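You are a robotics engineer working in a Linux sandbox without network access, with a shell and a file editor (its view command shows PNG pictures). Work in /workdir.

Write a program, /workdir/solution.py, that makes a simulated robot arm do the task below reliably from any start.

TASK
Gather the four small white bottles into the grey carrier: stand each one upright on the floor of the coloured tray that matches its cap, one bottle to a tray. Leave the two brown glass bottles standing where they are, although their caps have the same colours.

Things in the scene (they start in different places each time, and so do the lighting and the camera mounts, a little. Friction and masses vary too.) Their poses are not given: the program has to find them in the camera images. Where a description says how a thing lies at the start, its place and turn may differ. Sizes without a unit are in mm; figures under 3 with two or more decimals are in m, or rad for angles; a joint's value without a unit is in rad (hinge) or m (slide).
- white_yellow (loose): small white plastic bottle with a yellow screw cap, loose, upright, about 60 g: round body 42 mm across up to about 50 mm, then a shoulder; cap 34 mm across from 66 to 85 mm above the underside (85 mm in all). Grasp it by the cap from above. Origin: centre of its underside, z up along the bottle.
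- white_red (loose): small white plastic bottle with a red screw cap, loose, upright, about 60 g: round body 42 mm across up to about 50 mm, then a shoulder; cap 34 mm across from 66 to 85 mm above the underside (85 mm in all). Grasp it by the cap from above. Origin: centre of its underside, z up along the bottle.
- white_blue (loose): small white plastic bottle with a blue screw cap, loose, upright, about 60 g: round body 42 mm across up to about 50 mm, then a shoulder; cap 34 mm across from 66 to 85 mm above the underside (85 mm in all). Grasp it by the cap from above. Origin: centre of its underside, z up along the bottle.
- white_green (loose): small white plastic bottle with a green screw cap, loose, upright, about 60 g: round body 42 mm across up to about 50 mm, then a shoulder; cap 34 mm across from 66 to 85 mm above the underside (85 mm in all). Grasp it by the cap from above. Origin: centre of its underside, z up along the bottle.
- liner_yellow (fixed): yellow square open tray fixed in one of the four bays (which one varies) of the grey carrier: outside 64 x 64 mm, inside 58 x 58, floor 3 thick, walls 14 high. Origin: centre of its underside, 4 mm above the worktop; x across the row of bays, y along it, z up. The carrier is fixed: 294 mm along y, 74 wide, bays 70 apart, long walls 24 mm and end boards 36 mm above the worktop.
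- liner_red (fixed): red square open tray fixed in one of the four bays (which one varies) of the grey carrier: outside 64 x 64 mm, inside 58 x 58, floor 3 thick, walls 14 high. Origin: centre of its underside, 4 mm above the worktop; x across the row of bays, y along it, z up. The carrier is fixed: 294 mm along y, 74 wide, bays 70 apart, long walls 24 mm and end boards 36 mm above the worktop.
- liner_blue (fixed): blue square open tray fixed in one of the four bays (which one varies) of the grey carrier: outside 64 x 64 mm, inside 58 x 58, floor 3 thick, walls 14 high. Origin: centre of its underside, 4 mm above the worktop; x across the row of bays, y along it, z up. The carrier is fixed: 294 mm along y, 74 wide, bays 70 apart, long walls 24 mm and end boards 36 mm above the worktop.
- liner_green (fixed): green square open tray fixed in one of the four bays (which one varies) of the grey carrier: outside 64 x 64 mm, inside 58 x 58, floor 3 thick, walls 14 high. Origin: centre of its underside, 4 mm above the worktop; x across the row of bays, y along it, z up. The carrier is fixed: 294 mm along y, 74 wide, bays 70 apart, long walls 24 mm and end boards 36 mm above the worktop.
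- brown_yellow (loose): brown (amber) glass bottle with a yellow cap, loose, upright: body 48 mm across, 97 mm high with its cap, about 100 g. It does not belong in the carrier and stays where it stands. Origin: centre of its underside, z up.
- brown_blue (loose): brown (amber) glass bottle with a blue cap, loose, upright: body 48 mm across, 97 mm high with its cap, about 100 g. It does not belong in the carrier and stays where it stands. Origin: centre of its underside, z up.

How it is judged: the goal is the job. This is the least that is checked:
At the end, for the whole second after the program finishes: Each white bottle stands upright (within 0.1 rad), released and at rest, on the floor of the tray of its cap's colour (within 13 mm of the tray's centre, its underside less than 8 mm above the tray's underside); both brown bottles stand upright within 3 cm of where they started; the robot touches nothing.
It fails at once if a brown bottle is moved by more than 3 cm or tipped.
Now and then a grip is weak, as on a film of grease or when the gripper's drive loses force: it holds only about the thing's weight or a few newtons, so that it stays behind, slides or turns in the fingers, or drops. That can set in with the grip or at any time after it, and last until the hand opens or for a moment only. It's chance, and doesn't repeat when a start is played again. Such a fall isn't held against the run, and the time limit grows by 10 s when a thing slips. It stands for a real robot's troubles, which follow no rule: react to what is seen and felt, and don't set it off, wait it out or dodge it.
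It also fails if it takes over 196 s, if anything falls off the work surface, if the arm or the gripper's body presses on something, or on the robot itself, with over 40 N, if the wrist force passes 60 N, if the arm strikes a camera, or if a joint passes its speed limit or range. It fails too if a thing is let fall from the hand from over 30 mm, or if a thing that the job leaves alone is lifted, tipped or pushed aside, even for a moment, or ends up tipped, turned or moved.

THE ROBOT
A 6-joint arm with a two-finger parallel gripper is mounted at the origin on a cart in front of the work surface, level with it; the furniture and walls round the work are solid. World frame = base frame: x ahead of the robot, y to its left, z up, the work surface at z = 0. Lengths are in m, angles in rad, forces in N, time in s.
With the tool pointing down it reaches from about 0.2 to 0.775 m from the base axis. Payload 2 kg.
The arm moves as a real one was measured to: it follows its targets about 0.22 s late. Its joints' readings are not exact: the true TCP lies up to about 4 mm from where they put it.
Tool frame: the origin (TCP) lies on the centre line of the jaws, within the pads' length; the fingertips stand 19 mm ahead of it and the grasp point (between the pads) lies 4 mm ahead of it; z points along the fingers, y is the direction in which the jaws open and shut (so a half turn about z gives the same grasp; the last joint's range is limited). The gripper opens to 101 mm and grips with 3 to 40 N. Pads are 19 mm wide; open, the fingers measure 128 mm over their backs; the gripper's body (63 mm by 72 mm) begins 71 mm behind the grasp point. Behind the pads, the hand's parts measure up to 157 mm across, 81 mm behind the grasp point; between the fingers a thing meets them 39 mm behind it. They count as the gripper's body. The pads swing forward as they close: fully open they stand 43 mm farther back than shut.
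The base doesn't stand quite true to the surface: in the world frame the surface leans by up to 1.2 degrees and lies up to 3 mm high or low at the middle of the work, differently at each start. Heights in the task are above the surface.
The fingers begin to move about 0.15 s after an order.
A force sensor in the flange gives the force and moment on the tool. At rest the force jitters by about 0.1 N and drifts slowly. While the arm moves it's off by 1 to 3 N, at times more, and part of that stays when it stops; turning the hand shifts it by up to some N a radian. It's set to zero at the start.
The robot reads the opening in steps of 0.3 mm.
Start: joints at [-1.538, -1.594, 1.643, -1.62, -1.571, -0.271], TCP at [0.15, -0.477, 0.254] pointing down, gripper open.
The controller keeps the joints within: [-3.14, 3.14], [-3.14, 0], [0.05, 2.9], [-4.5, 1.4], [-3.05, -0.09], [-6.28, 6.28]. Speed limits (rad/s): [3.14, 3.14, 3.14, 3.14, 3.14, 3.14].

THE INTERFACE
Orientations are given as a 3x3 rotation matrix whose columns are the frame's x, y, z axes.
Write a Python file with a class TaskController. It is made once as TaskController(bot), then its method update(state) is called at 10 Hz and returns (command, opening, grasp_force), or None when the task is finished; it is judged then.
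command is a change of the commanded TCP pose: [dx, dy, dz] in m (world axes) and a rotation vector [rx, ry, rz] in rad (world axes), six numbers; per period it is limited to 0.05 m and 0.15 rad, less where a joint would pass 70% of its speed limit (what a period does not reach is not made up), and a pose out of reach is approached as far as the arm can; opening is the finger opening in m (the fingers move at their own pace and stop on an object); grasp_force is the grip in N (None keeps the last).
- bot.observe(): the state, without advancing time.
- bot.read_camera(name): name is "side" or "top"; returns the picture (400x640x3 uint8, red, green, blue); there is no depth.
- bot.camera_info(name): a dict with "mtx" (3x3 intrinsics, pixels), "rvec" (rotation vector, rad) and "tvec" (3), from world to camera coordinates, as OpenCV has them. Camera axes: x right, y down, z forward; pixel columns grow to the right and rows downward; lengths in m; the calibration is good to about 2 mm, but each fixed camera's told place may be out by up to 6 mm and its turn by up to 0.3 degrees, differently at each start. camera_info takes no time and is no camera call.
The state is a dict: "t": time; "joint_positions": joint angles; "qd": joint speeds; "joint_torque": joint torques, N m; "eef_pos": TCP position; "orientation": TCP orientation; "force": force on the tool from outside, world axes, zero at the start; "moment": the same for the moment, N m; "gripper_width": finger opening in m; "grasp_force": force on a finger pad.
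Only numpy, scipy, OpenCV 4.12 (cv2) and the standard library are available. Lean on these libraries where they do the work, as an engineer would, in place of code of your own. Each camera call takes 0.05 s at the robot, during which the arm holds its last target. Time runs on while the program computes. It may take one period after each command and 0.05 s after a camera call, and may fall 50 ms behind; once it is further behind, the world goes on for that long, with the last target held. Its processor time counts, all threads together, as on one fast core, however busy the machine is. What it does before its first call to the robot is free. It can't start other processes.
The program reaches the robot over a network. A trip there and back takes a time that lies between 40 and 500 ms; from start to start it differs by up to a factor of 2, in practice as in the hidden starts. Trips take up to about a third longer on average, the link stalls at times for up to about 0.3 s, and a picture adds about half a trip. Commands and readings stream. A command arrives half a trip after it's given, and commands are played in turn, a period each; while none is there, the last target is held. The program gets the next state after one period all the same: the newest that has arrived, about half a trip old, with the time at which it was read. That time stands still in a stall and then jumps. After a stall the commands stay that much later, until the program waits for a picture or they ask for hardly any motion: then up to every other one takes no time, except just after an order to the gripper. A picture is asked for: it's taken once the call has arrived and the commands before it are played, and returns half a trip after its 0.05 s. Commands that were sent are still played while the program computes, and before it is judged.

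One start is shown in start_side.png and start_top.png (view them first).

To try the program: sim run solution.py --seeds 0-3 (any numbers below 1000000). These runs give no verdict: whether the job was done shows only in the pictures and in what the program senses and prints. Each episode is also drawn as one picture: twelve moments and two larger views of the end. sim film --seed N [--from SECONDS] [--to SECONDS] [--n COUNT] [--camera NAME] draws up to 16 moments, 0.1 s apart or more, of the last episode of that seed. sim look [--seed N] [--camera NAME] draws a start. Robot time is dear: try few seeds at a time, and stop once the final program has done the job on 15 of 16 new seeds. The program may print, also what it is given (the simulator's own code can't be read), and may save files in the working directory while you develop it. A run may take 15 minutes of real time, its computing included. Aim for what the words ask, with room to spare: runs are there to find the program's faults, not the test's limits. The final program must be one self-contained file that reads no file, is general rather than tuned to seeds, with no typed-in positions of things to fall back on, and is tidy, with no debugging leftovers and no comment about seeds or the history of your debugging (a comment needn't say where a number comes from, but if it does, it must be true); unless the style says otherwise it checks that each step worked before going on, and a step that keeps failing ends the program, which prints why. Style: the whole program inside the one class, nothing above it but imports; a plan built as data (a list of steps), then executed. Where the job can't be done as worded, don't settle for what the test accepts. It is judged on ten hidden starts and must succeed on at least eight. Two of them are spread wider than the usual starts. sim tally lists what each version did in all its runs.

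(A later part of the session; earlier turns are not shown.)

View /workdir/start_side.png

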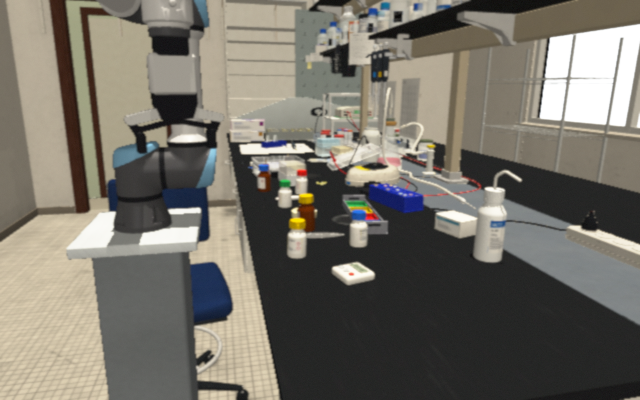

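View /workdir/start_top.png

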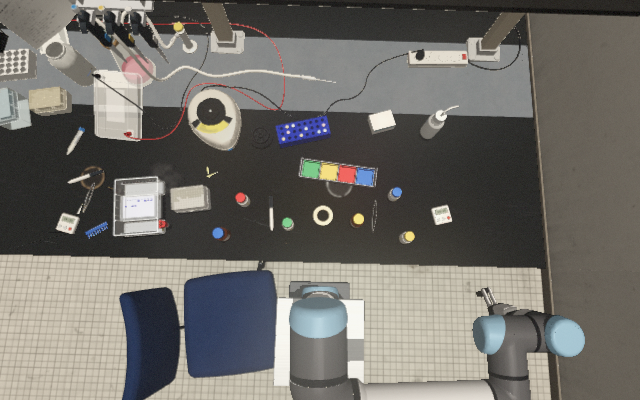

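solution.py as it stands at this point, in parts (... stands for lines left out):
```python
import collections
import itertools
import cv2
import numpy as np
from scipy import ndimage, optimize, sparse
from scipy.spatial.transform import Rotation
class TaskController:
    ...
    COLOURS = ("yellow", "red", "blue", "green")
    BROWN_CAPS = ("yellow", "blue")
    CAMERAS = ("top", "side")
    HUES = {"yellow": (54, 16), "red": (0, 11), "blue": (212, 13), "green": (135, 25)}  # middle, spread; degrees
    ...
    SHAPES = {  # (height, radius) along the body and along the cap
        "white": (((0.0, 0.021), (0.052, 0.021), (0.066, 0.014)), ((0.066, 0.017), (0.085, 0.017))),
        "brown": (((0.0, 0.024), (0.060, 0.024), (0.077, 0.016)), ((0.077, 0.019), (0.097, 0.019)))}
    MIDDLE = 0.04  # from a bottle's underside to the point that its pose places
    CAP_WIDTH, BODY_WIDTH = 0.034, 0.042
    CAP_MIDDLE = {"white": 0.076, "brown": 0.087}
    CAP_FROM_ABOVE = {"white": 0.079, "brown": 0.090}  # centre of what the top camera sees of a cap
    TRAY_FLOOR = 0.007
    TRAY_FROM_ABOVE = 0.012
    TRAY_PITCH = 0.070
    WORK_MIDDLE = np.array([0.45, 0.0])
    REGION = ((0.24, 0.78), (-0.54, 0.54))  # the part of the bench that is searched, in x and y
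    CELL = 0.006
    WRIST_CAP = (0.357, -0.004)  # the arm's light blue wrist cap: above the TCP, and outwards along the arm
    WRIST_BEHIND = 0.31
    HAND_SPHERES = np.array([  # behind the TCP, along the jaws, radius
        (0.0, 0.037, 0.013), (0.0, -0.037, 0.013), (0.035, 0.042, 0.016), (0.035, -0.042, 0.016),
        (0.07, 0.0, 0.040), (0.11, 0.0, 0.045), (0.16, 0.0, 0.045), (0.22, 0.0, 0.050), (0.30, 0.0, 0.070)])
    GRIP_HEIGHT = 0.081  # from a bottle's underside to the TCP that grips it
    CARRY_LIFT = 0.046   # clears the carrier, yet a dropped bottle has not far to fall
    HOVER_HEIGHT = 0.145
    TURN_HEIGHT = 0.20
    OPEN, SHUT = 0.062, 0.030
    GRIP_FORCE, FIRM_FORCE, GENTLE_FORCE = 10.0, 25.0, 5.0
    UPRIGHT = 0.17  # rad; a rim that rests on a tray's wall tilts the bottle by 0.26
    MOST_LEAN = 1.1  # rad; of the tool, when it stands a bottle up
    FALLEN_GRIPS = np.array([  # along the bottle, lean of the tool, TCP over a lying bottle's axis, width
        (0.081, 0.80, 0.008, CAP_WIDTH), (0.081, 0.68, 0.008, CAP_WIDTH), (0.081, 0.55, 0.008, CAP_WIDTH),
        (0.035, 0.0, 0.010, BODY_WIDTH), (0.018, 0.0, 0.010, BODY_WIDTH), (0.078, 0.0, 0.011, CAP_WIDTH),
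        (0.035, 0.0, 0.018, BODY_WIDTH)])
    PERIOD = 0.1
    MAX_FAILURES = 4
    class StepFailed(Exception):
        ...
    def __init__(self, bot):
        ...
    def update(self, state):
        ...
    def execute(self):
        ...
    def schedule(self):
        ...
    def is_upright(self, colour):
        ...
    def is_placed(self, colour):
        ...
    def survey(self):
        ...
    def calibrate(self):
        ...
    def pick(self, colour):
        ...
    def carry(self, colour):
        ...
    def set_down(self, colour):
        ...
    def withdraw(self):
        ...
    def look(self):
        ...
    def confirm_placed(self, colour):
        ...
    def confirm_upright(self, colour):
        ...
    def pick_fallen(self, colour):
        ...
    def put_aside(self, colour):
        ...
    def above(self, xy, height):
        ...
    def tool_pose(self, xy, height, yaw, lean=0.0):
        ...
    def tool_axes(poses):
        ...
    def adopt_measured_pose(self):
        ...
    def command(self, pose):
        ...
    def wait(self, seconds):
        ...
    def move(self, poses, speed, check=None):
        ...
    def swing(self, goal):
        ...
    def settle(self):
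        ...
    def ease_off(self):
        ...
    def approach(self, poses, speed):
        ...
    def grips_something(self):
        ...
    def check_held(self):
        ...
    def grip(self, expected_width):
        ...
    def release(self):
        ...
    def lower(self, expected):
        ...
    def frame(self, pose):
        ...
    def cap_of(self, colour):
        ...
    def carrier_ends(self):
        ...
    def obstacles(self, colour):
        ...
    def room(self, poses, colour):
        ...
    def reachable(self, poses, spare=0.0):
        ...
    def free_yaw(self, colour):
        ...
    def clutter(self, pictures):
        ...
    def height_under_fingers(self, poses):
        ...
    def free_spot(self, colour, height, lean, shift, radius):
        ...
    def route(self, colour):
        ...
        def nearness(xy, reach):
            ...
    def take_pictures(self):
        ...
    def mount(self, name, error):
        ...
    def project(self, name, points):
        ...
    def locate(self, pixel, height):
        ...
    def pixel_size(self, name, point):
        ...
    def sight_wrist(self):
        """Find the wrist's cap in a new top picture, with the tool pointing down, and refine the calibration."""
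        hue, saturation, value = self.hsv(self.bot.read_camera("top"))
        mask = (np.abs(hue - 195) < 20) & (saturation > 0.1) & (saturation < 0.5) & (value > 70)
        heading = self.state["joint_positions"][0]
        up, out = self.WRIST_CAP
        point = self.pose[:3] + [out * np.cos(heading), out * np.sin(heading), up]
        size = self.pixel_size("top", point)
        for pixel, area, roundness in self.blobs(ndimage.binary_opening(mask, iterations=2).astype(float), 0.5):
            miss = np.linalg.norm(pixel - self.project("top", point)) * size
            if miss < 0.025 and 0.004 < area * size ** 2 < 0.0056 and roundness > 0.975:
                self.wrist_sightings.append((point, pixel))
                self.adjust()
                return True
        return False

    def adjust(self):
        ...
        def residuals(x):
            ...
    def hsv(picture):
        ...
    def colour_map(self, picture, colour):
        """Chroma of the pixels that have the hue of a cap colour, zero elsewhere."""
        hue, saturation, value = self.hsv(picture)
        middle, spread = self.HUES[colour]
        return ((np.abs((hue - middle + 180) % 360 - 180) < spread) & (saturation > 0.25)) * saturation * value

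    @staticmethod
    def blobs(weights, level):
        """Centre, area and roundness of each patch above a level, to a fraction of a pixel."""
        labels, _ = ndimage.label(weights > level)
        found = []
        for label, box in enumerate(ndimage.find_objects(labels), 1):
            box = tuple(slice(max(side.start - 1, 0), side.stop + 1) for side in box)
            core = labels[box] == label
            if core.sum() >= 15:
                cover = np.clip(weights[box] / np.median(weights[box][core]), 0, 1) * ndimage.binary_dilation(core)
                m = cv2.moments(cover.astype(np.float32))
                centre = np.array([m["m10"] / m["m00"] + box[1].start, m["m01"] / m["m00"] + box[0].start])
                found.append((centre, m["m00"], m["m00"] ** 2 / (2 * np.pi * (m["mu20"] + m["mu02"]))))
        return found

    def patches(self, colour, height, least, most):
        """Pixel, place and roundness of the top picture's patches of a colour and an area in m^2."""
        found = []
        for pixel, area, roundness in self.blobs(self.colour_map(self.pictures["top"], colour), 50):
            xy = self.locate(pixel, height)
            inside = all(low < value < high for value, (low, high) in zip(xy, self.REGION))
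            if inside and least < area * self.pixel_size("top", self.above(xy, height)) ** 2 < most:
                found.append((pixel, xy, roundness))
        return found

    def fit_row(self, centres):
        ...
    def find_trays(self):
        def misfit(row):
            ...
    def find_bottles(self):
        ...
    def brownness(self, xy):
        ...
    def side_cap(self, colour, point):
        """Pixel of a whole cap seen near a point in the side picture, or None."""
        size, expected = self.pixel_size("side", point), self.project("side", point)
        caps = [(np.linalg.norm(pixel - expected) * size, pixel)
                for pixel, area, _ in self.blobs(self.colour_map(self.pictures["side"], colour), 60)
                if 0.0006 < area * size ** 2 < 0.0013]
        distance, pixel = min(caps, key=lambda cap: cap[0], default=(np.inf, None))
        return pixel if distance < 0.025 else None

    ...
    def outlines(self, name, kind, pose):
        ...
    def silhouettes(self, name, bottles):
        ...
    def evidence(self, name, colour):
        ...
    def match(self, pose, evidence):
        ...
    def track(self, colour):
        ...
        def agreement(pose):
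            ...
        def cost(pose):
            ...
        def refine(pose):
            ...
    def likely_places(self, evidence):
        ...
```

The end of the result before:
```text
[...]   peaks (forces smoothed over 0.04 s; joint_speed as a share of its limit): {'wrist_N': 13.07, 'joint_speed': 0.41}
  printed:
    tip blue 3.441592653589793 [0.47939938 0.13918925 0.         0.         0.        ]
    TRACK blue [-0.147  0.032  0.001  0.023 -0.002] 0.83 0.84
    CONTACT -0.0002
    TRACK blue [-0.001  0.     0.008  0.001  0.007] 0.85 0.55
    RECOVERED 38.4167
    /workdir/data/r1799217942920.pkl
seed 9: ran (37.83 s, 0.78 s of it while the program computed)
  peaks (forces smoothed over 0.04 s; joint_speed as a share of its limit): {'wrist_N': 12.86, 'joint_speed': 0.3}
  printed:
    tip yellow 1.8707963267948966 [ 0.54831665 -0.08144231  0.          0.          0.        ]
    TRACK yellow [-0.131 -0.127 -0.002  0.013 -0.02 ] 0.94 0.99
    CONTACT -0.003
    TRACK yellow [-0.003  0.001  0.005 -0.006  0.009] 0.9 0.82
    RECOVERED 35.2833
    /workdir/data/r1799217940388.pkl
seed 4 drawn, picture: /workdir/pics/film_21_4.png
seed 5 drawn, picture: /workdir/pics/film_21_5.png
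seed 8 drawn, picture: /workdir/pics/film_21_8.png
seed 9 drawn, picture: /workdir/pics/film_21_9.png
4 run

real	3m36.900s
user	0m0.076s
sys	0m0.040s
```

```bash
cd /workdir; mkdir -p data/t2; mv data/r*.pkl data/t2; for s in $(seq 20 49); do sim look --seed $s --camera top; done > looks.txt; python3 - <<'E'
import cv2,numpy as np,re,pickle,glob
from scipy import ndimage
from solution import TaskController as T
fs=[f'pics/look_{i}.png' for i in range(3,19)]+re.findall(r'(/\S+png)',open('looks.txt').read())
d=pickle.load(open(sorted(glob.glob('data/b1/*'))[0],'rb'))
class B:
    def camera_info(s,n): return d['info'][n]
t=T(B())
for f in fs:
    p=cv2.imread(f)[...,::-1].copy();h,s,v=T.hsv(p)
    m=ndimage.binary_opening((abs(h-195)<35)&(s>.08)&(v>120),iterations=3);m[:290]=0;m[:,:520]=0
    st=(slice(85,100),slice(380,470));t.pictures={'top':p}
    sm=((abs(h-195)<20)&(s>.1)&(s<.5)&(v>70))[st].mean()
    caps=[len([q for q in t.patches(c,.079,.00065,.0017) if q[2]>.9]) for c in T.COLOURS]
    try: t.find_trays(); ok=1
    except T.StepFailed: ok=0
    print(f[-7:],'wrist',[round(float(np.median(a[m])),2) for a in (h,s,v)],'strip',[round(float(np.median(a[st])),2) for a in (h,s,v)],round(sm,2),caps,ok,np.median(v[150:250,230:430]))
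E
```

```text
k_3.png wrist [197.87, 0.2, 230.0] strip [180.0, 0.02, 155.0] 0.0 [2, 1, 2, 1] 1 47.0
k_4.png wrist [196.0, 0.18, 221.0] strip [45.0, 0.01, 147.0] 0.0 [2, 1, 2, 1] 1 45.0
k_5.png wrist [201.6, 0.23, 223.0] strip [217.5, 0.04, 150.0] 0.0 [2, 1, 2, 1] 1 56.0
k_6.png wrist [199.15, 0.22, 221.0] strip [200.0, 0.03, 147.0] 0.0 [2, 1, 2, 1] 1 45.0
k_7.png wrist [192.86, 0.16, 220.0] strip [40.0, 0.04, 153.0] 0.0 [2, 1, 2, 1] 1 47.0
k_8.png wrist [198.57, 0.22, 216.0] strip [195.0, 0.02, 143.0] 0.0 [2, 1, 2, 1] 1 43.0
k_9.png wrist [198.33, 0.19, 212.0] strip [102.5, 0.01, 140.0] 0.0 [2, 1, 2, 1] 1 60.0
_10.png wrist [199.57, 0.22, 210.0] strip [210.0, 0.02, 139.0] 0.0 [2, 1, 2, 1] 1 43.0
_11.png wrist [200.0, 0.22, 220.0] strip [204.0, 0.03, 145.0] 0.0 [2, 1, 2, 1] 1 44.0
_12.png wrist [199.15, 0.23, 208.0] strip [204.0, 0.03, 138.0] 0.0 [2, 1, 2, 1] 1 55.0
_13.png wrist [198.57, 0.2, 213.0] strip [150.0, 0.01, 140.0] 0.0 [2, 1, 2, 1] 1 45.0
_14.png wrist [197.73, 0.19, 229.0] strip [180.0, 0.01, 154.0] 0.0 [2, 1, 2, 1] 1 59.0
_15.png wrist [198.26, 0.21, 223.0] strip [180.0, 0.03, 149.0] 0.0 [2, 1, 2, 1] 1 45.0
_16.png wrist [192.73, 0.17, 203.0] strip [40.0, 0.05, 142.0] 0.0 [2, 1, 2, 1] 1 56.0
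_17.png wrist [196.92, 0.21, 204.0] strip [120.0, 0.01, 135.0] 0.0 [2, 1, 2, 1] 1 43.0
_18.png wrist [199.09, 0.21, 213.0] strip [200.0, 0.01, 138.0] 0.0 [2, 1, 2, 1] 1 52.0
_19.png wrist [198.46, 0.19, 211.0] strip [180.0, 0.01, 135.0] 0.0 [2, 1, 2, 1] 1 46.0
_20.png wrist [200.82, 0.22, 219.0] strip [214.29, 0.04, 145.0] 0.0 [2, 1, 2, 1] 1 56.0
_21.png wrist [198.57, 0.19, 227.0] strip [60.0, 0.01, 153.0] 0.0 [2, 1, 2, 1] 1 47.0
_22.png wrist [195.43, 0.18, 205.0] strip [48.0, 0.02, 139.0] 0.0 [2, 1, 2, 1] 1 43.0
_23.png wrist [197.73, 0.2, 228.0] strip [216.0, 0.03, 157.0] 0.0 [2, 1, 2, 1] 1 50.0
_24.png wrist [198.57, 0.2, 212.0] strip [180.0, 0.01, 142.0] 0.0 [1, 1, 2, 1] 1 55.0
_25.png wrist [201.18, 0.23, 216.0] strip [210.0, 0.05, 143.0] 0.0 [2, 1, 2, 1] 1 52.0
_26.png wrist [198.26, 0.21, 216.0] strip [180.0, 0.02, 142.0] 0.0 [2, 1, 2, 1] 1 43.0
_27.png wrist [201.54, 0.24, 221.0] strip [213.33, 0.05, 148.0] 0.0 [2, 1, 2, 1] 1 44.0
_28.png wrist [197.14, 0.2, 207.0] strip [60.0, 0.01, 137.0] 0.0 [2, 1, 2, 1] 1 43.0
_29.png wrist [201.33, 0.21, 220.0] strip [216.0, 0.04, 141.0] 0.0 [2, 1, 2, 1] 1 48.0
_30.png wrist [195.71, 0.2, 218.0] strip [156.0, 0.02, 146.0] 0.0 [2, 1, 2, 1] 1 44.0
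_31.png wrist [198.82, 0.22, 230.0] strip [207.27, 0.06, 157.0] 0.0 [2, 1, 2, 1] 1 46.0
_32.png wrist [201.43, 0.23, 229.0] strip [212.73, 0.07, 152.0] 0.0 [2, 1, 2, 1] 1 44.0
_33.png wrist [195.79, 0.18, 209.0] strip [60.0, 0.03, 144.0] 0.0 [2, 1, 2, 1] 1 60.0
_34.png wrist [196.74, 0.21, 211.0] strip [120.0, 0.01, 141.0] 0.0 [2, 1, 2, 1] 1 62.0
_35.png wrist [195.71, 0.19, 213.0] strip [60.0, 0.02, 143.0] 0.0 [2, 1, 2, 1] 1 51.0
_36.png wrist [198.26, 0.22, 218.0] strip [192.0, 0.03, 145.0] 0.0 [2, 1, 2, 1] 1 44.0
_37.png wrist [199.57, 0.22, 219.0] strip [210.0, 0.03, 147.0] 0.0 [2, 1, 2, 1] 1 53.0
_38.png wrist [199.57, 0.2, 226.0] strip [210.0, 0.01, 151.0] 0.0 [2, 1, 2, 1] 1 46.0
_39.png wrist [199.57, 0.23, 214.0] strip [204.0, 0.03, 141.0] 0.0 [2, 1, 2, 1] 1 53.0
_40.png wrist [199.53, 0.21, 203.0] strip [150.0, 0.01, 136.0] 0.0 [2, 1, 2, 1] 1 56.0
_41.png wrist [200.82, 0.23, 218.0] strip [210.0, 0.04, 146.0] 0.0 [2, 1, 2, 1] 1 56.0
_42.png wrist [193.78, 0.17, 216.0] strip [40.0, 0.04, 148.0] 0.0 [2, 1, 2, 1] 1 45.0
_43.png wrist [197.56, 0.2, 210.0] strip [60.0, 0.01, 140.0] 0.0 [2, 1, 2, 1] 1 42.0
_44.png wrist [196.74, 0.21, 205.0] strip [140.0, 0.01, 136.0] 0.0 [2, 1, 2, 1] 1 43.0
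_45.png wrist [197.14, 0.2, 217.0] strip [80.0, 0.01, 144.0] 0.0 [2, 1, 2, 1] 1 45.0
_46.png wrist [201.6, 0.24, 215.0] strip [210.0, 0.04, 142.0] 0.0 [2, 1, 2, 1] 1 43.0
_47.png wrist [193.33, 0.17, 205.0] strip [40.0, 0.04, 141.0] 0.0 [2, 1, 2, 1] 1 43.0
_48.png wrist [201.18, 0.24, 217.0] strip [210.0, 0.05, 145.0] 0.0 [2, 1, 2, 1] 1 54.0
```

```bash
cd /workdir; python3 - <<'E'
import cv2,numpy as np,re,pickle,glob
from solution import TaskController as T
d=pickle.load(open(sorted(glob.glob('data/b1/*'))[0],'rb'))
class B:
    def camera_info(s,n): return d['info'][n]
t=T(B());p=cv2.imread('pics/look_24.png')[...,::-1].copy();t.pictures={'top':p}
print(t.patches('yellow',.079,0,1))
m=t.colour_map(p,'yellow')
a=cv2.resize(p[120:270,170:470],None,fx=5,fy=5,interpolation=0);b=cv2.resize(m[120:270,170:470].astype(np.uint8),None,fx=5,fy=5,interpolation=0)
cv2.imwrite('v.png',np.vstack([a[...,::-1],np.dstack([b]*3)]))
E
```

View /workdir/v.png

```text
[(array([381.95337947, 165.41075039]), array([ 0.62128962, -0.21658964]), 0.9342348191954176), (array([216.01761827, 173.82781404]), array([0.61051274, 0.4015513 ]), 0.8568746833298793), (array([417.86157867, 196.56821746]), array([ 0.49974812, -0.34007022]), 0.964347891789366)]
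```

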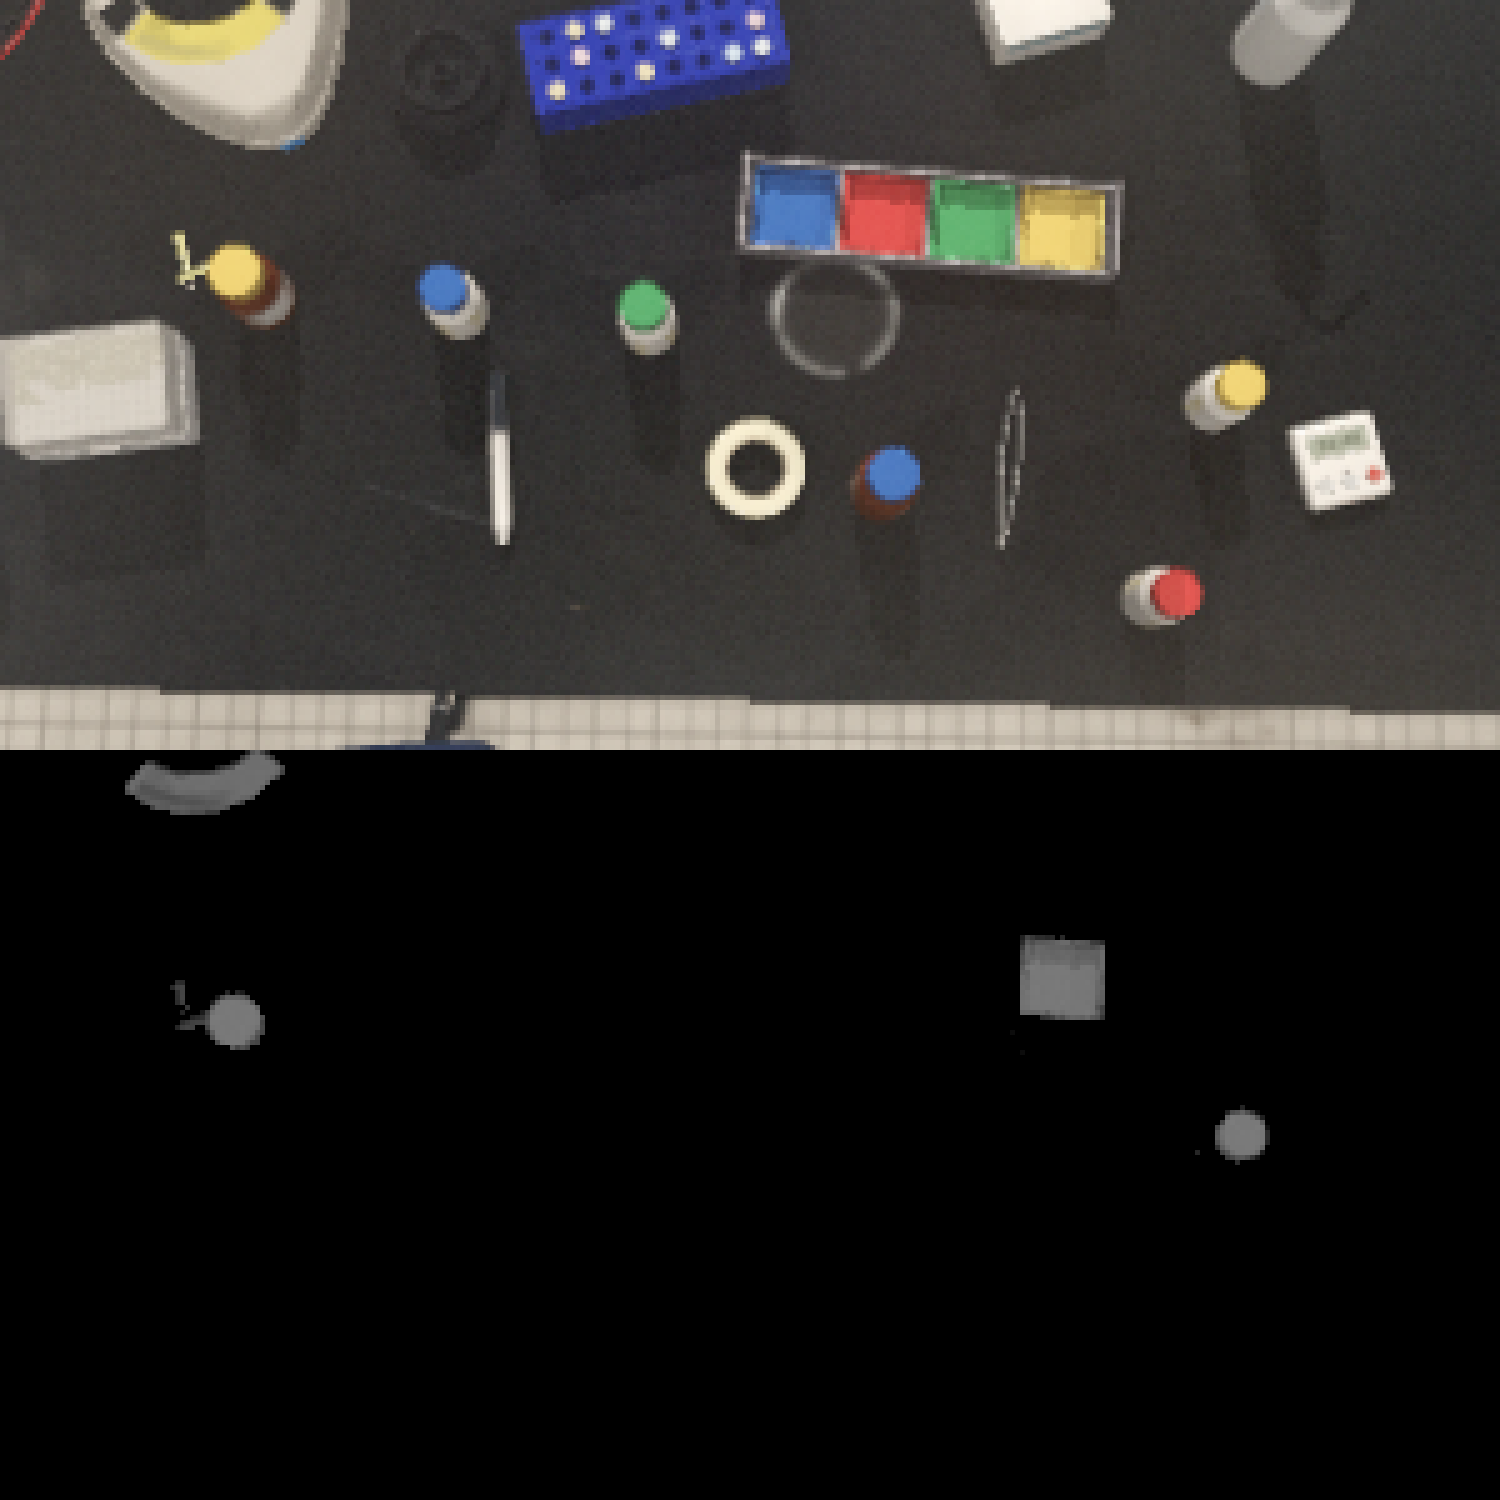

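```bash
cd /workdir; python3 - <<'E'
s=open('solution.py').read()
def rep(a,b,n=1):
    global s
    assert s.count(a)==n,(a,s.count(a)); s=s.replace(a,b)
rep('''    def blobs(weights, level):
        """Centre, area and roundness of each patch above a level, to a fraction of a pixel."""
        labels, _ = ndimage.label(weights > level)
''','''    def blobs(weights, level, neck):
        """Centre, area and roundness of each patch above a level, cut apart at necks of a half-width in pixels."""
        mask = weights > level
        seeds, _ = ndimage.label(ndimage.distance_transform_edt(mask) > neck, np.ones((3, 3)))
        distance, nearest = ndimage.distance_transform_edt(seeds == 0, return_indices=True)
        labels = seeds[tuple(nearest)] * (mask & (distance < neck + 1))
''')
rep("self.blobs(ndimage.binary_opening(mask, iterations=2).astype(float), 0.5)","self.blobs(mask.astype(float), 0.5, 5)")
rep("colour), 50)","colour), 50, 3)")
rep("colour), 60)","colour), 60, 1.5)")
open('solution.py','w').write(s)
E
cat > chk.py <<'E'
import cv2,numpy as np,re,pickle,glob,time
from solution import TaskController as T
np.set_printoptions(precision=3,suppress=True,linewidth=200)
fs=[f'pics/look_{i}.png' for i in range(3,49)]
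d=pickle.load(open(sorted(glob.glob('data/b1/*'))[0],'rb'))
class B:
    def camera_info(s,n): return d['info'][n]
    def read_camera(s,n): return s.q.pop(0)
b=B();t=T(b);t.REGION=((.2,.8),(-.65,.65))
rs=[]
for f in fs:
    t.pictures={'top':cv2.imread(f)[...,::-1].copy()}
    caps=[[q for q in t.patches(c,.079,.0005,.0019) if q[2]>.85] for c in T.COLOURS];t.find_trays()
    rs+=[q[2] for c in caps for q in c]
    if [len(c) for c in caps]!=[2,1,2,1]: print(f,[[(q[1],round(q[2],2)) for q in c] for c,n in zip(caps,[2,1,2,1]) if len(c)!=n])
print(np.sort(rs)[:10])
for f in sorted(glob.glob('data/[bt]*/r*.pkl')):
    d=pickle.load(open(f,'rb'));t=T(b);P=d['pics'];b.q=[P[0][1],P[1][1]];t0=time.time();list(t.survey());t0=time.time()-t0
    ok=[]
    for n,p,st,pos,rot,_ in P[2:]:
        if n=='top' and pos[0]>.2: t.state=st;t.pose=np.r_[pos,0,0];b.q=[p];ok.append(t.sight_wrist())
    print(round(t0,2),len(t.cap_sightings),ok,(t.trays['red']-d['trays']['red'])*1000,(t.surface-d['surface'])*1000,[round(t.brownness(t.bottles[k,c][:2]),2) for c in T.BROWN_CAPS for k in ('white','brown')])
E
python3 chk.py | sed 's/np.float64//g'
cat > drop.py <<'E'

_B2=TaskController
class TaskController(_B2):
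    n=0
    def carry(s,c):
        s.n+=1; s.c=c; s.p0=s.pose[:2].copy(); s.armed=s.n
        yield from super().carry(c)
        s.armed=0
    armed=0
    def update(s,st):
        r=super().update(st)
        if r is None: return r
        if s.armed in (1,3):
            d=np.linalg.norm(s.pose[:2]-s.trays[s.c])
            if (s.armed==1 and d<0.045) or (s.armed==3 and np.linalg.norm(s.pose[:2]-s.p0)>0.06):
                s.armed=0; s.k=3; print('DROP',s.c,st['t'],d)
        if getattr(s,'k',0)>0:
            s.k-=1; return r[0],0.042,r[2]
        return r
E
cat solution.py devtail.py drop.py > dev.py; time sim run dev.py --seeds 10-12
```

```text
pics/look_4.png [[(array([ 0.569, -0.396]), 0.97), (array([ 0.438, -0.31 ]), 0.98), (array([0.212, 0.218]), 0.94), (array([0.201, 0.354]), 0.86)]]
pics/look_6.png [[(array([0.655, 0.322]), 0.96), (array([0.415, 0.619]), 0.87)], [(array([ 0.581, -0.297]), 0.97), (array([0.595, 0.21 ]), 0.97), (array([0.228, 0.254]), 0.95), (array([0.215, 0.228]), 0.9), (array([0.212, 0.413]), 0.92)]]
pics/look_8.png [[(array([ 0.578, -0.33 ]), 0.98), (array([0.524, 0.338]), 0.97), (array([0.213, 0.221]), 0.92), (array([0.217, 0.292]), 0.93), (array([0.215, 0.336]), 0.95), (array([0.208, 0.383]), 0.94)]]
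pics/look_11.png [[(array([0.636, 0.377]), 0.97), (array([0.548, 0.089]), 0.97), (array([0.229, 0.215]), 0.94), (array([0.212, 0.426]), 0.9), (array([0.208, 0.455]), 0.91)]]
pics/look_15.png [[(array([ 0.525, -0.33 ]), 0.97), (array([0.49 , 0.118]), 0.98), (array([0.228, 0.26 ]), 0.91), (array([0.206, 0.271]), 0.93), (array([0.216, 0.389]), 0.93), (array([0.211, 0.362]), 0.91), (array([0.215, 0.408]), 0.87)]]
pics/look_18.png [[(array([0.4 , 0.26]), 0.98), (array([0.399, 0.578]), 0.85)]]
pics/look_21.png [[(array([0.504, 0.129]), 0.97), (array([0.405, 0.572]), 0.88)], [(array([ 0.567, -0.332]), 0.98), (array([ 0.456, -0.26 ]), 0.98), (array([0.209, 0.26 ]), 0.93), (array([0.209, 0.217]), 0.93), (array([0.202, 0.4  ]), 0.91)]]
pics/look_26.png [[(array([0.637, 0.312]), 0.97), (array([0.512, 0.129]), 0.97), (array([0.238, 0.218]), 0.96), (array([0.215, 0.339]), 0.94), (array([0.213, 0.281]), 0.96)]]
pics/look_27.png [[(array([ 0.596, -0.264]), 0.97), (array([ 0.485, -0.066]), 0.99), (array([0.207, 0.292]), 0.95)]]
pics/look_28.png [[(array([0.51 , 0.103]), 0.97), (array([0.396, 0.577]), 0.86)]]
pics/look_30.png [[(array([0.479, 0.277]), 0.97), (array([ 0.463, -0.112]), 0.98), (array([0.2  , 0.472]), 0.93)]]
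pics/look_32.png [[(array([ 0.591, -0.245]), 0.97), (array([0.385, 0.562]), 0.87)]]
pics/look_36.png [[(array([ 0.428, -0.345]), 0.97), (array([ 0.42 , -0.124]), 0.99), (array([0.215, 0.308]), 0.94), (array([0.21 , 0.322]), 0.94), (array([0.209, 0.357]), 0.94), (array([0.203, 0.208]), 0.86)]]
pics/look_38.png [[(array([ 0.453, -0.317]), 0.97), (array([0.461, 0.103]), 0.98), (array([0.225, 0.253]), 0.89), (array([0.218, 0.181]), 0.93), (array([0.214, 0.393]), 0.94), (array([0.207, 0.348]), 0.94)]]
pics/look_39.png [[(array([ 0.525, -0.146]), 0.98), (array([0.42 , 0.572]), 0.86)]]
pics/look_42.png [[(array([ 0.527, -0.109]), 0.98), (array([0.407, 0.579]), 0.87)]]
pics/look_45.png [[(array([0.66 , 0.275]), 0.97), (array([ 0.478, -0.29 ]), 0.98), (array([0.217, 0.276]), 0.96), (array([0.213, 0.254]), 0.94), (array([0.201, 0.187]), 0.95)]]
pics/look_46.png [[(array([0.587, 0.314]), 0.97), (array([ 0.472, -0.104]), 0.99), (array([0.209, 0.222]), 0.94), (array([0.201, 0.325]), 0.96)]]
[0.852 0.858 0.859 0.861 0.861 0.865 0.867 0.868 0.868 0.878]
3.04 6 [True, True, True, True, True] [-0.018  0.016] [ 0.002  0.004 -0.012] [(-0.75), (0.81), (-0.62), (1.3)]
1.34 5 [True, True, True, True, True] [-0.062 -0.032] [-0.002 -0.     0.01 ] [(-0.72), (0.52), (-0.18), (0.36)]
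1.67 6 [True, True, True, True, True] [-0.032  0.039] [-0.     0.    -0.005] [(-0.6), (0.67), (-0.74), (0.92)]
1.51 5 [True, True, True, True, True] [-0.04  -0.008] [-0.001  0.006 -0.008] [(-0.47), (1.26), (-0.74), (0.78)]
1.81 6 [True, True] [-0.032 -0.01 ] [0.013 0.17  0.09 ] [(-0.64), (0.81), (-0.68), (0.51)]
1.83 5 [True] [-0.047 -0.013] [0. 0. 0.] [(-0.63), (0.73), (-0.65), (0.89)]
2.13 6 [True] [-0.083 -0.017] [-0.003 -0.015  0.005] [(-0.71), (0.69), (-0.71), (0.92)]
1.96 6 [True, True] [0.056 0.019] [ 0.001  0.002 -0.001] [(-0.74), (0.72), (-0.71), (0.49)]
1.9 6 [True, True] [-0.059  0.004] [ 0.001  0.004 -0.01 ] [(-0.74), (0.4), (-0.76), (0.42)]
2.56 5 [True, True] [-0.081 -0.059] [-0.003 -0.003  0.005] [(-0.69), (0.35), (-0.67), (0.95)]
2.61 5 [True, True] [-0.091  0.03 ] [-0.001  0.008 -0.022] [(-0.63), (0.72), (-0.65), (0.89)]
2.21 6 [True, True] [-0.02  -0.027] [-0.003 -0.016  0.006] [(-0.71), (0.69), (-0.71), (0.92)]
seed 10: stopped at 141.77 s: the program took too long in real time, or broke the connection (141.77 s, 2.96 s of it while the program computed)
  peaks (forces smoothed over 0.04 s; joint_speed as a share of its limit): {'wrist_N': 24.58, 'joint_speed': 0.48}
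  printed:
    DROP green 12.6417 0.03112885317915818
    13.9 s: 'carry green' failed: the bottle slipped out of the fingers
    TRACK green [-0.077  0.166  0.011 -1.626 -0.007] 0.82 0.88
    CONTACT -0.0002
    TRACK green [-0.176  0.131 -0.001  0.013  0.02 ] 0.74 0.74
    CONTACT -0.0004
    TRACK blue [-0.002  0.002  0.006  0.039  0.033] 0.78 0.66
    DROP yellow 80.0667 0.16600096168510253
    81.1 s: 'carry yellow' failed: the bottle slipped out of the fingers
    TRACK yellow [ 9.600e-02  1.350e-01  1.000e-03  1.462e+00 -5.810e-01] 0.79 0.94
    CONTACT 0.0011
    TRACK yellow [ 0.015  0.266  0.    -0.697 -1.551] 0.94 1.05
    112.4 s: 'confirm_upright yellow' failed: the bottle is not upright yet and needs another grip
    CONTACT 0.0057
    TRACK yellow [-0.217  0.266  0.002  0.08  -1.695] 0.94 1.06
    140.3 s: 'confirm_upright yellow' failed: the bottle is not upright yet and needs another grip
    Exception ignored in: <_io.TextIOWrapper mode='rw' encoding='UTF-8'>
    Traceback (most recent call last):
    BrokenPipeError: [Errno 32] Broken pipe
seed 11: stopped at 133.58 s: the program took too long in real time, or broke the connection (133.58 s, 3.08 s of it while the program computed)
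  peaks (forces smoothed over 0.04 s; joint_speed as a share of its limit): {'wrist_N': 22.99, 'joint_speed': 0.42}
  printed:
    DROP red 13.4667 0.03143756716125923
    14.8 s: 'carry red' failed: the bottle slipped out of the fingers
    TRACK red [ 0.01   0.003  0.005  1.381 -0.168] 0.92 1.05
    CONTACT -0.0006
    TRACK red [-0.252  0.05   0.     1.456 -0.605] 0.93 1.14
    44.6 s: 'confirm_upright red' failed: the bottle is not upright yet and needs another grip
    67.3 s: no touchdown felt where it was due
    CONTACT -0.0043
    TRACK red [-0.203  0.096 -0.001 -0.004 -0.002] 0.94 0.83
    CONTACT -0.0002
    TRACK yellow [-0.001  0.001  0.006 -0.018  0.01 ] 0.92 0.8
    103.2 s: the grip is weak, gripping again
    DROP red 106.55 0.14994098712748036
    107.5 s: 'carry red' failed: the bottle slipped out of the fingers
    TRACK red [-0.146  0.069 -0.001 -0.004  0.002] 0.89 0.66
    CONTACT 0.0012
    TRACK red [-0.002 -0.     0.005 -0.005  0.004] 0.84 0.51
seed 12: stopped at 139.49 s: the program took too long in real time, or broke the connection (139.49 s, 3.15 s of it while the program computed)
  peaks (forces smoothed over 0.04 s; joint_speed as a share of its limit): {'wrist_N': 27.58, 'joint_speed': 0.52}
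  printed:
    DROP green 13.825 0.030598054451976976
    15.2 s: 'carry green' failed: the bottle slipped out of the fingers
    TRACK green [-0.093  0.023  0.    -1.588 -0.156] 0.78 0.83
    CONTACT -0.0009
    TRACK green [-0.214  0.095 -0.002  0.018 -1.626] 0.87 0.91
    46.1 s: 'confirm_upright green' failed: the bottle is not upright yet and needs another grip
    CONTACT -0.0029
    TRACK green [-0.267  0.011 -0.     0.007  0.011] 0.89 0.91
    CONTACT 0.0004
    TRACK blue [ 0.    -0.     0.008  0.003  0.022] 0.88 0.82
    DROP yellow 108.9667 0.40008090362461174
    110.1 s: 'carry yellow' failed: the bottle slipped out of the fingers
    TRACK yellow [-0.254 -0.346 -0.    -1.412  0.766] 0.89 0.86
    CONTACT 0.0014
    TRACK yellow [-0.132 -0.353  0.    -1.622  0.026] 0.96 1.19
    137.9 s: 'confirm_upright yellow' failed: the bottle is not upright yet and needs another grip
    Exception ignored in: <_io.TextIOWrapper mode='rw' encoding='UTF-8'>
    Traceback (most recent call last):
    BrokenPipeError: [Errno 32] Broken pipe
seed 10 drawn, picture: /workdir/pics/film_24_10.png
seed 11 drawn, picture: /workdir/pics/film_24_11.png
seed 12 drawn, picture: /workdir/pics/film_24_12.png
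3 run

real	17m23.670s
user	0m0.129s
sys	0m0.069s
```

```bash
cd /workdir; uptime; python3 chk.py | tail -3 | cut -c1-20; time sim film --seed 12 --from 109.1 --to 110.6 --n 12 --camera side; sim film --seed 10 --from 80 --to 140 --n 12 --camera top
```

```text
 07:13:30 up  1:10,  0 users,  load average: 2.06, 2.81, 2.66
2.95 5 [True, True] 
2.43 5 [True, True] 
1.93 6 [True, True] 
picture: /workdir/pics/part_2_12.png
picture: /workdir/pics/part_3_10.png

real	0m25.701s
user	0m0.149s
sys	0m0.070s
```

View /workdir/pics/part_2_12.png

View /workdir/pics/part_3_10.png

```bash
cd /workdir; ps aux --sort=-%cpu | head -5; python3 - <<'E'
import time,numpy as np,cv2
from scipy import ndimage
m=np.random.rand(400,640)>.99
for f in (lambda:ndimage.distance_transform_edt(m),lambda:ndimage.distance_transform_edt(~m,return_indices=True),lambda:sum(range(3000000))):
    t=time.time();f();print(time.time()-t)
E
```

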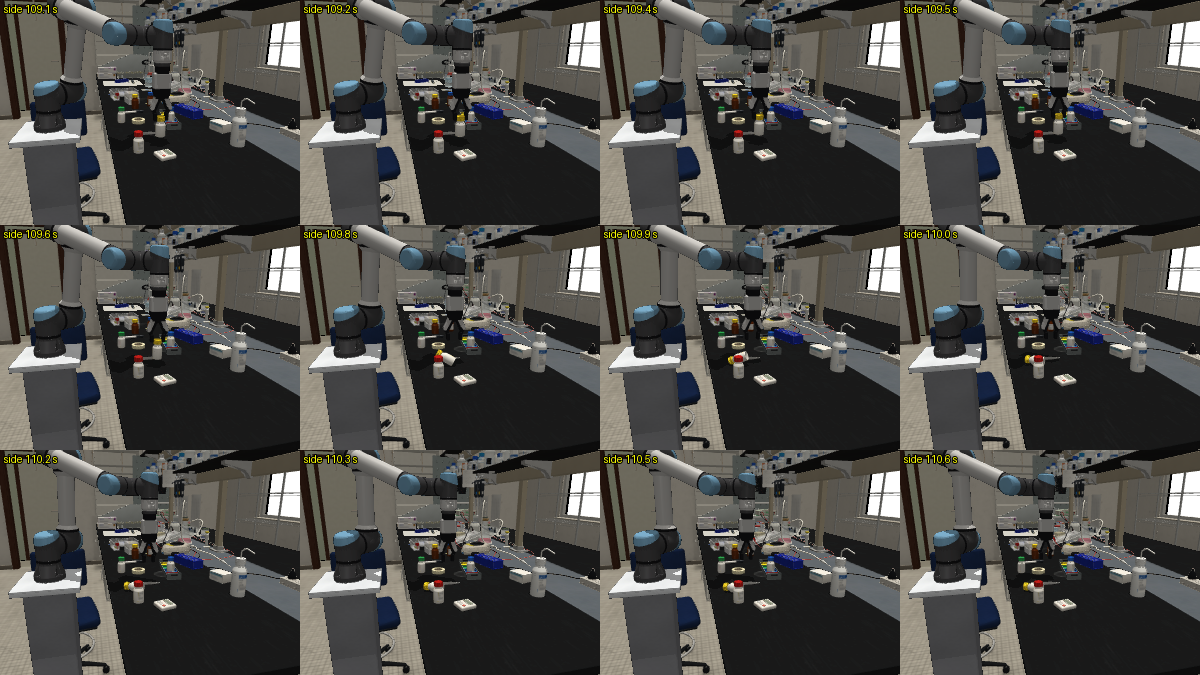

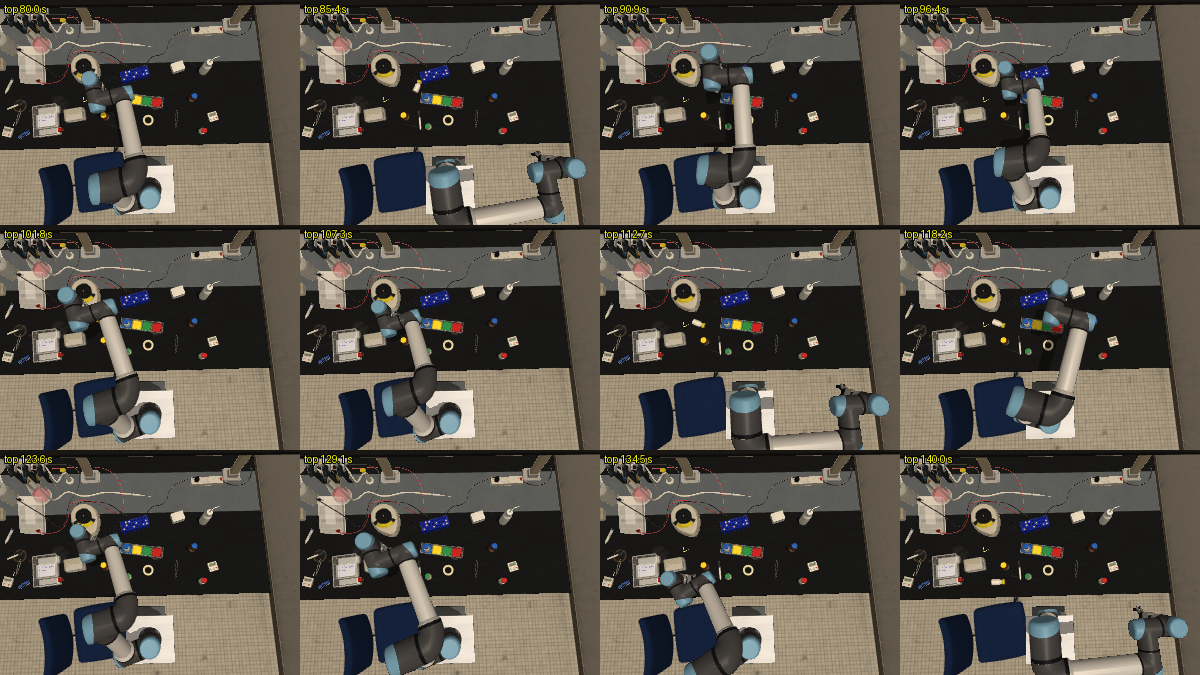

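```text
USER       PID %CPU %MEM    VSZ   RSS TTY      STAT START   TIME COMMAND
agent     2440 75.0  0.0   7112  4224 ?        R    07:16   0:00 ps aux --sort=-%cpu
root      1525  1.9  0.0      0     0 ?        I    06:29   0:54 [kdamond.0]
0.14320588111877441
0.07114577293395996
0.19782733917236328
```

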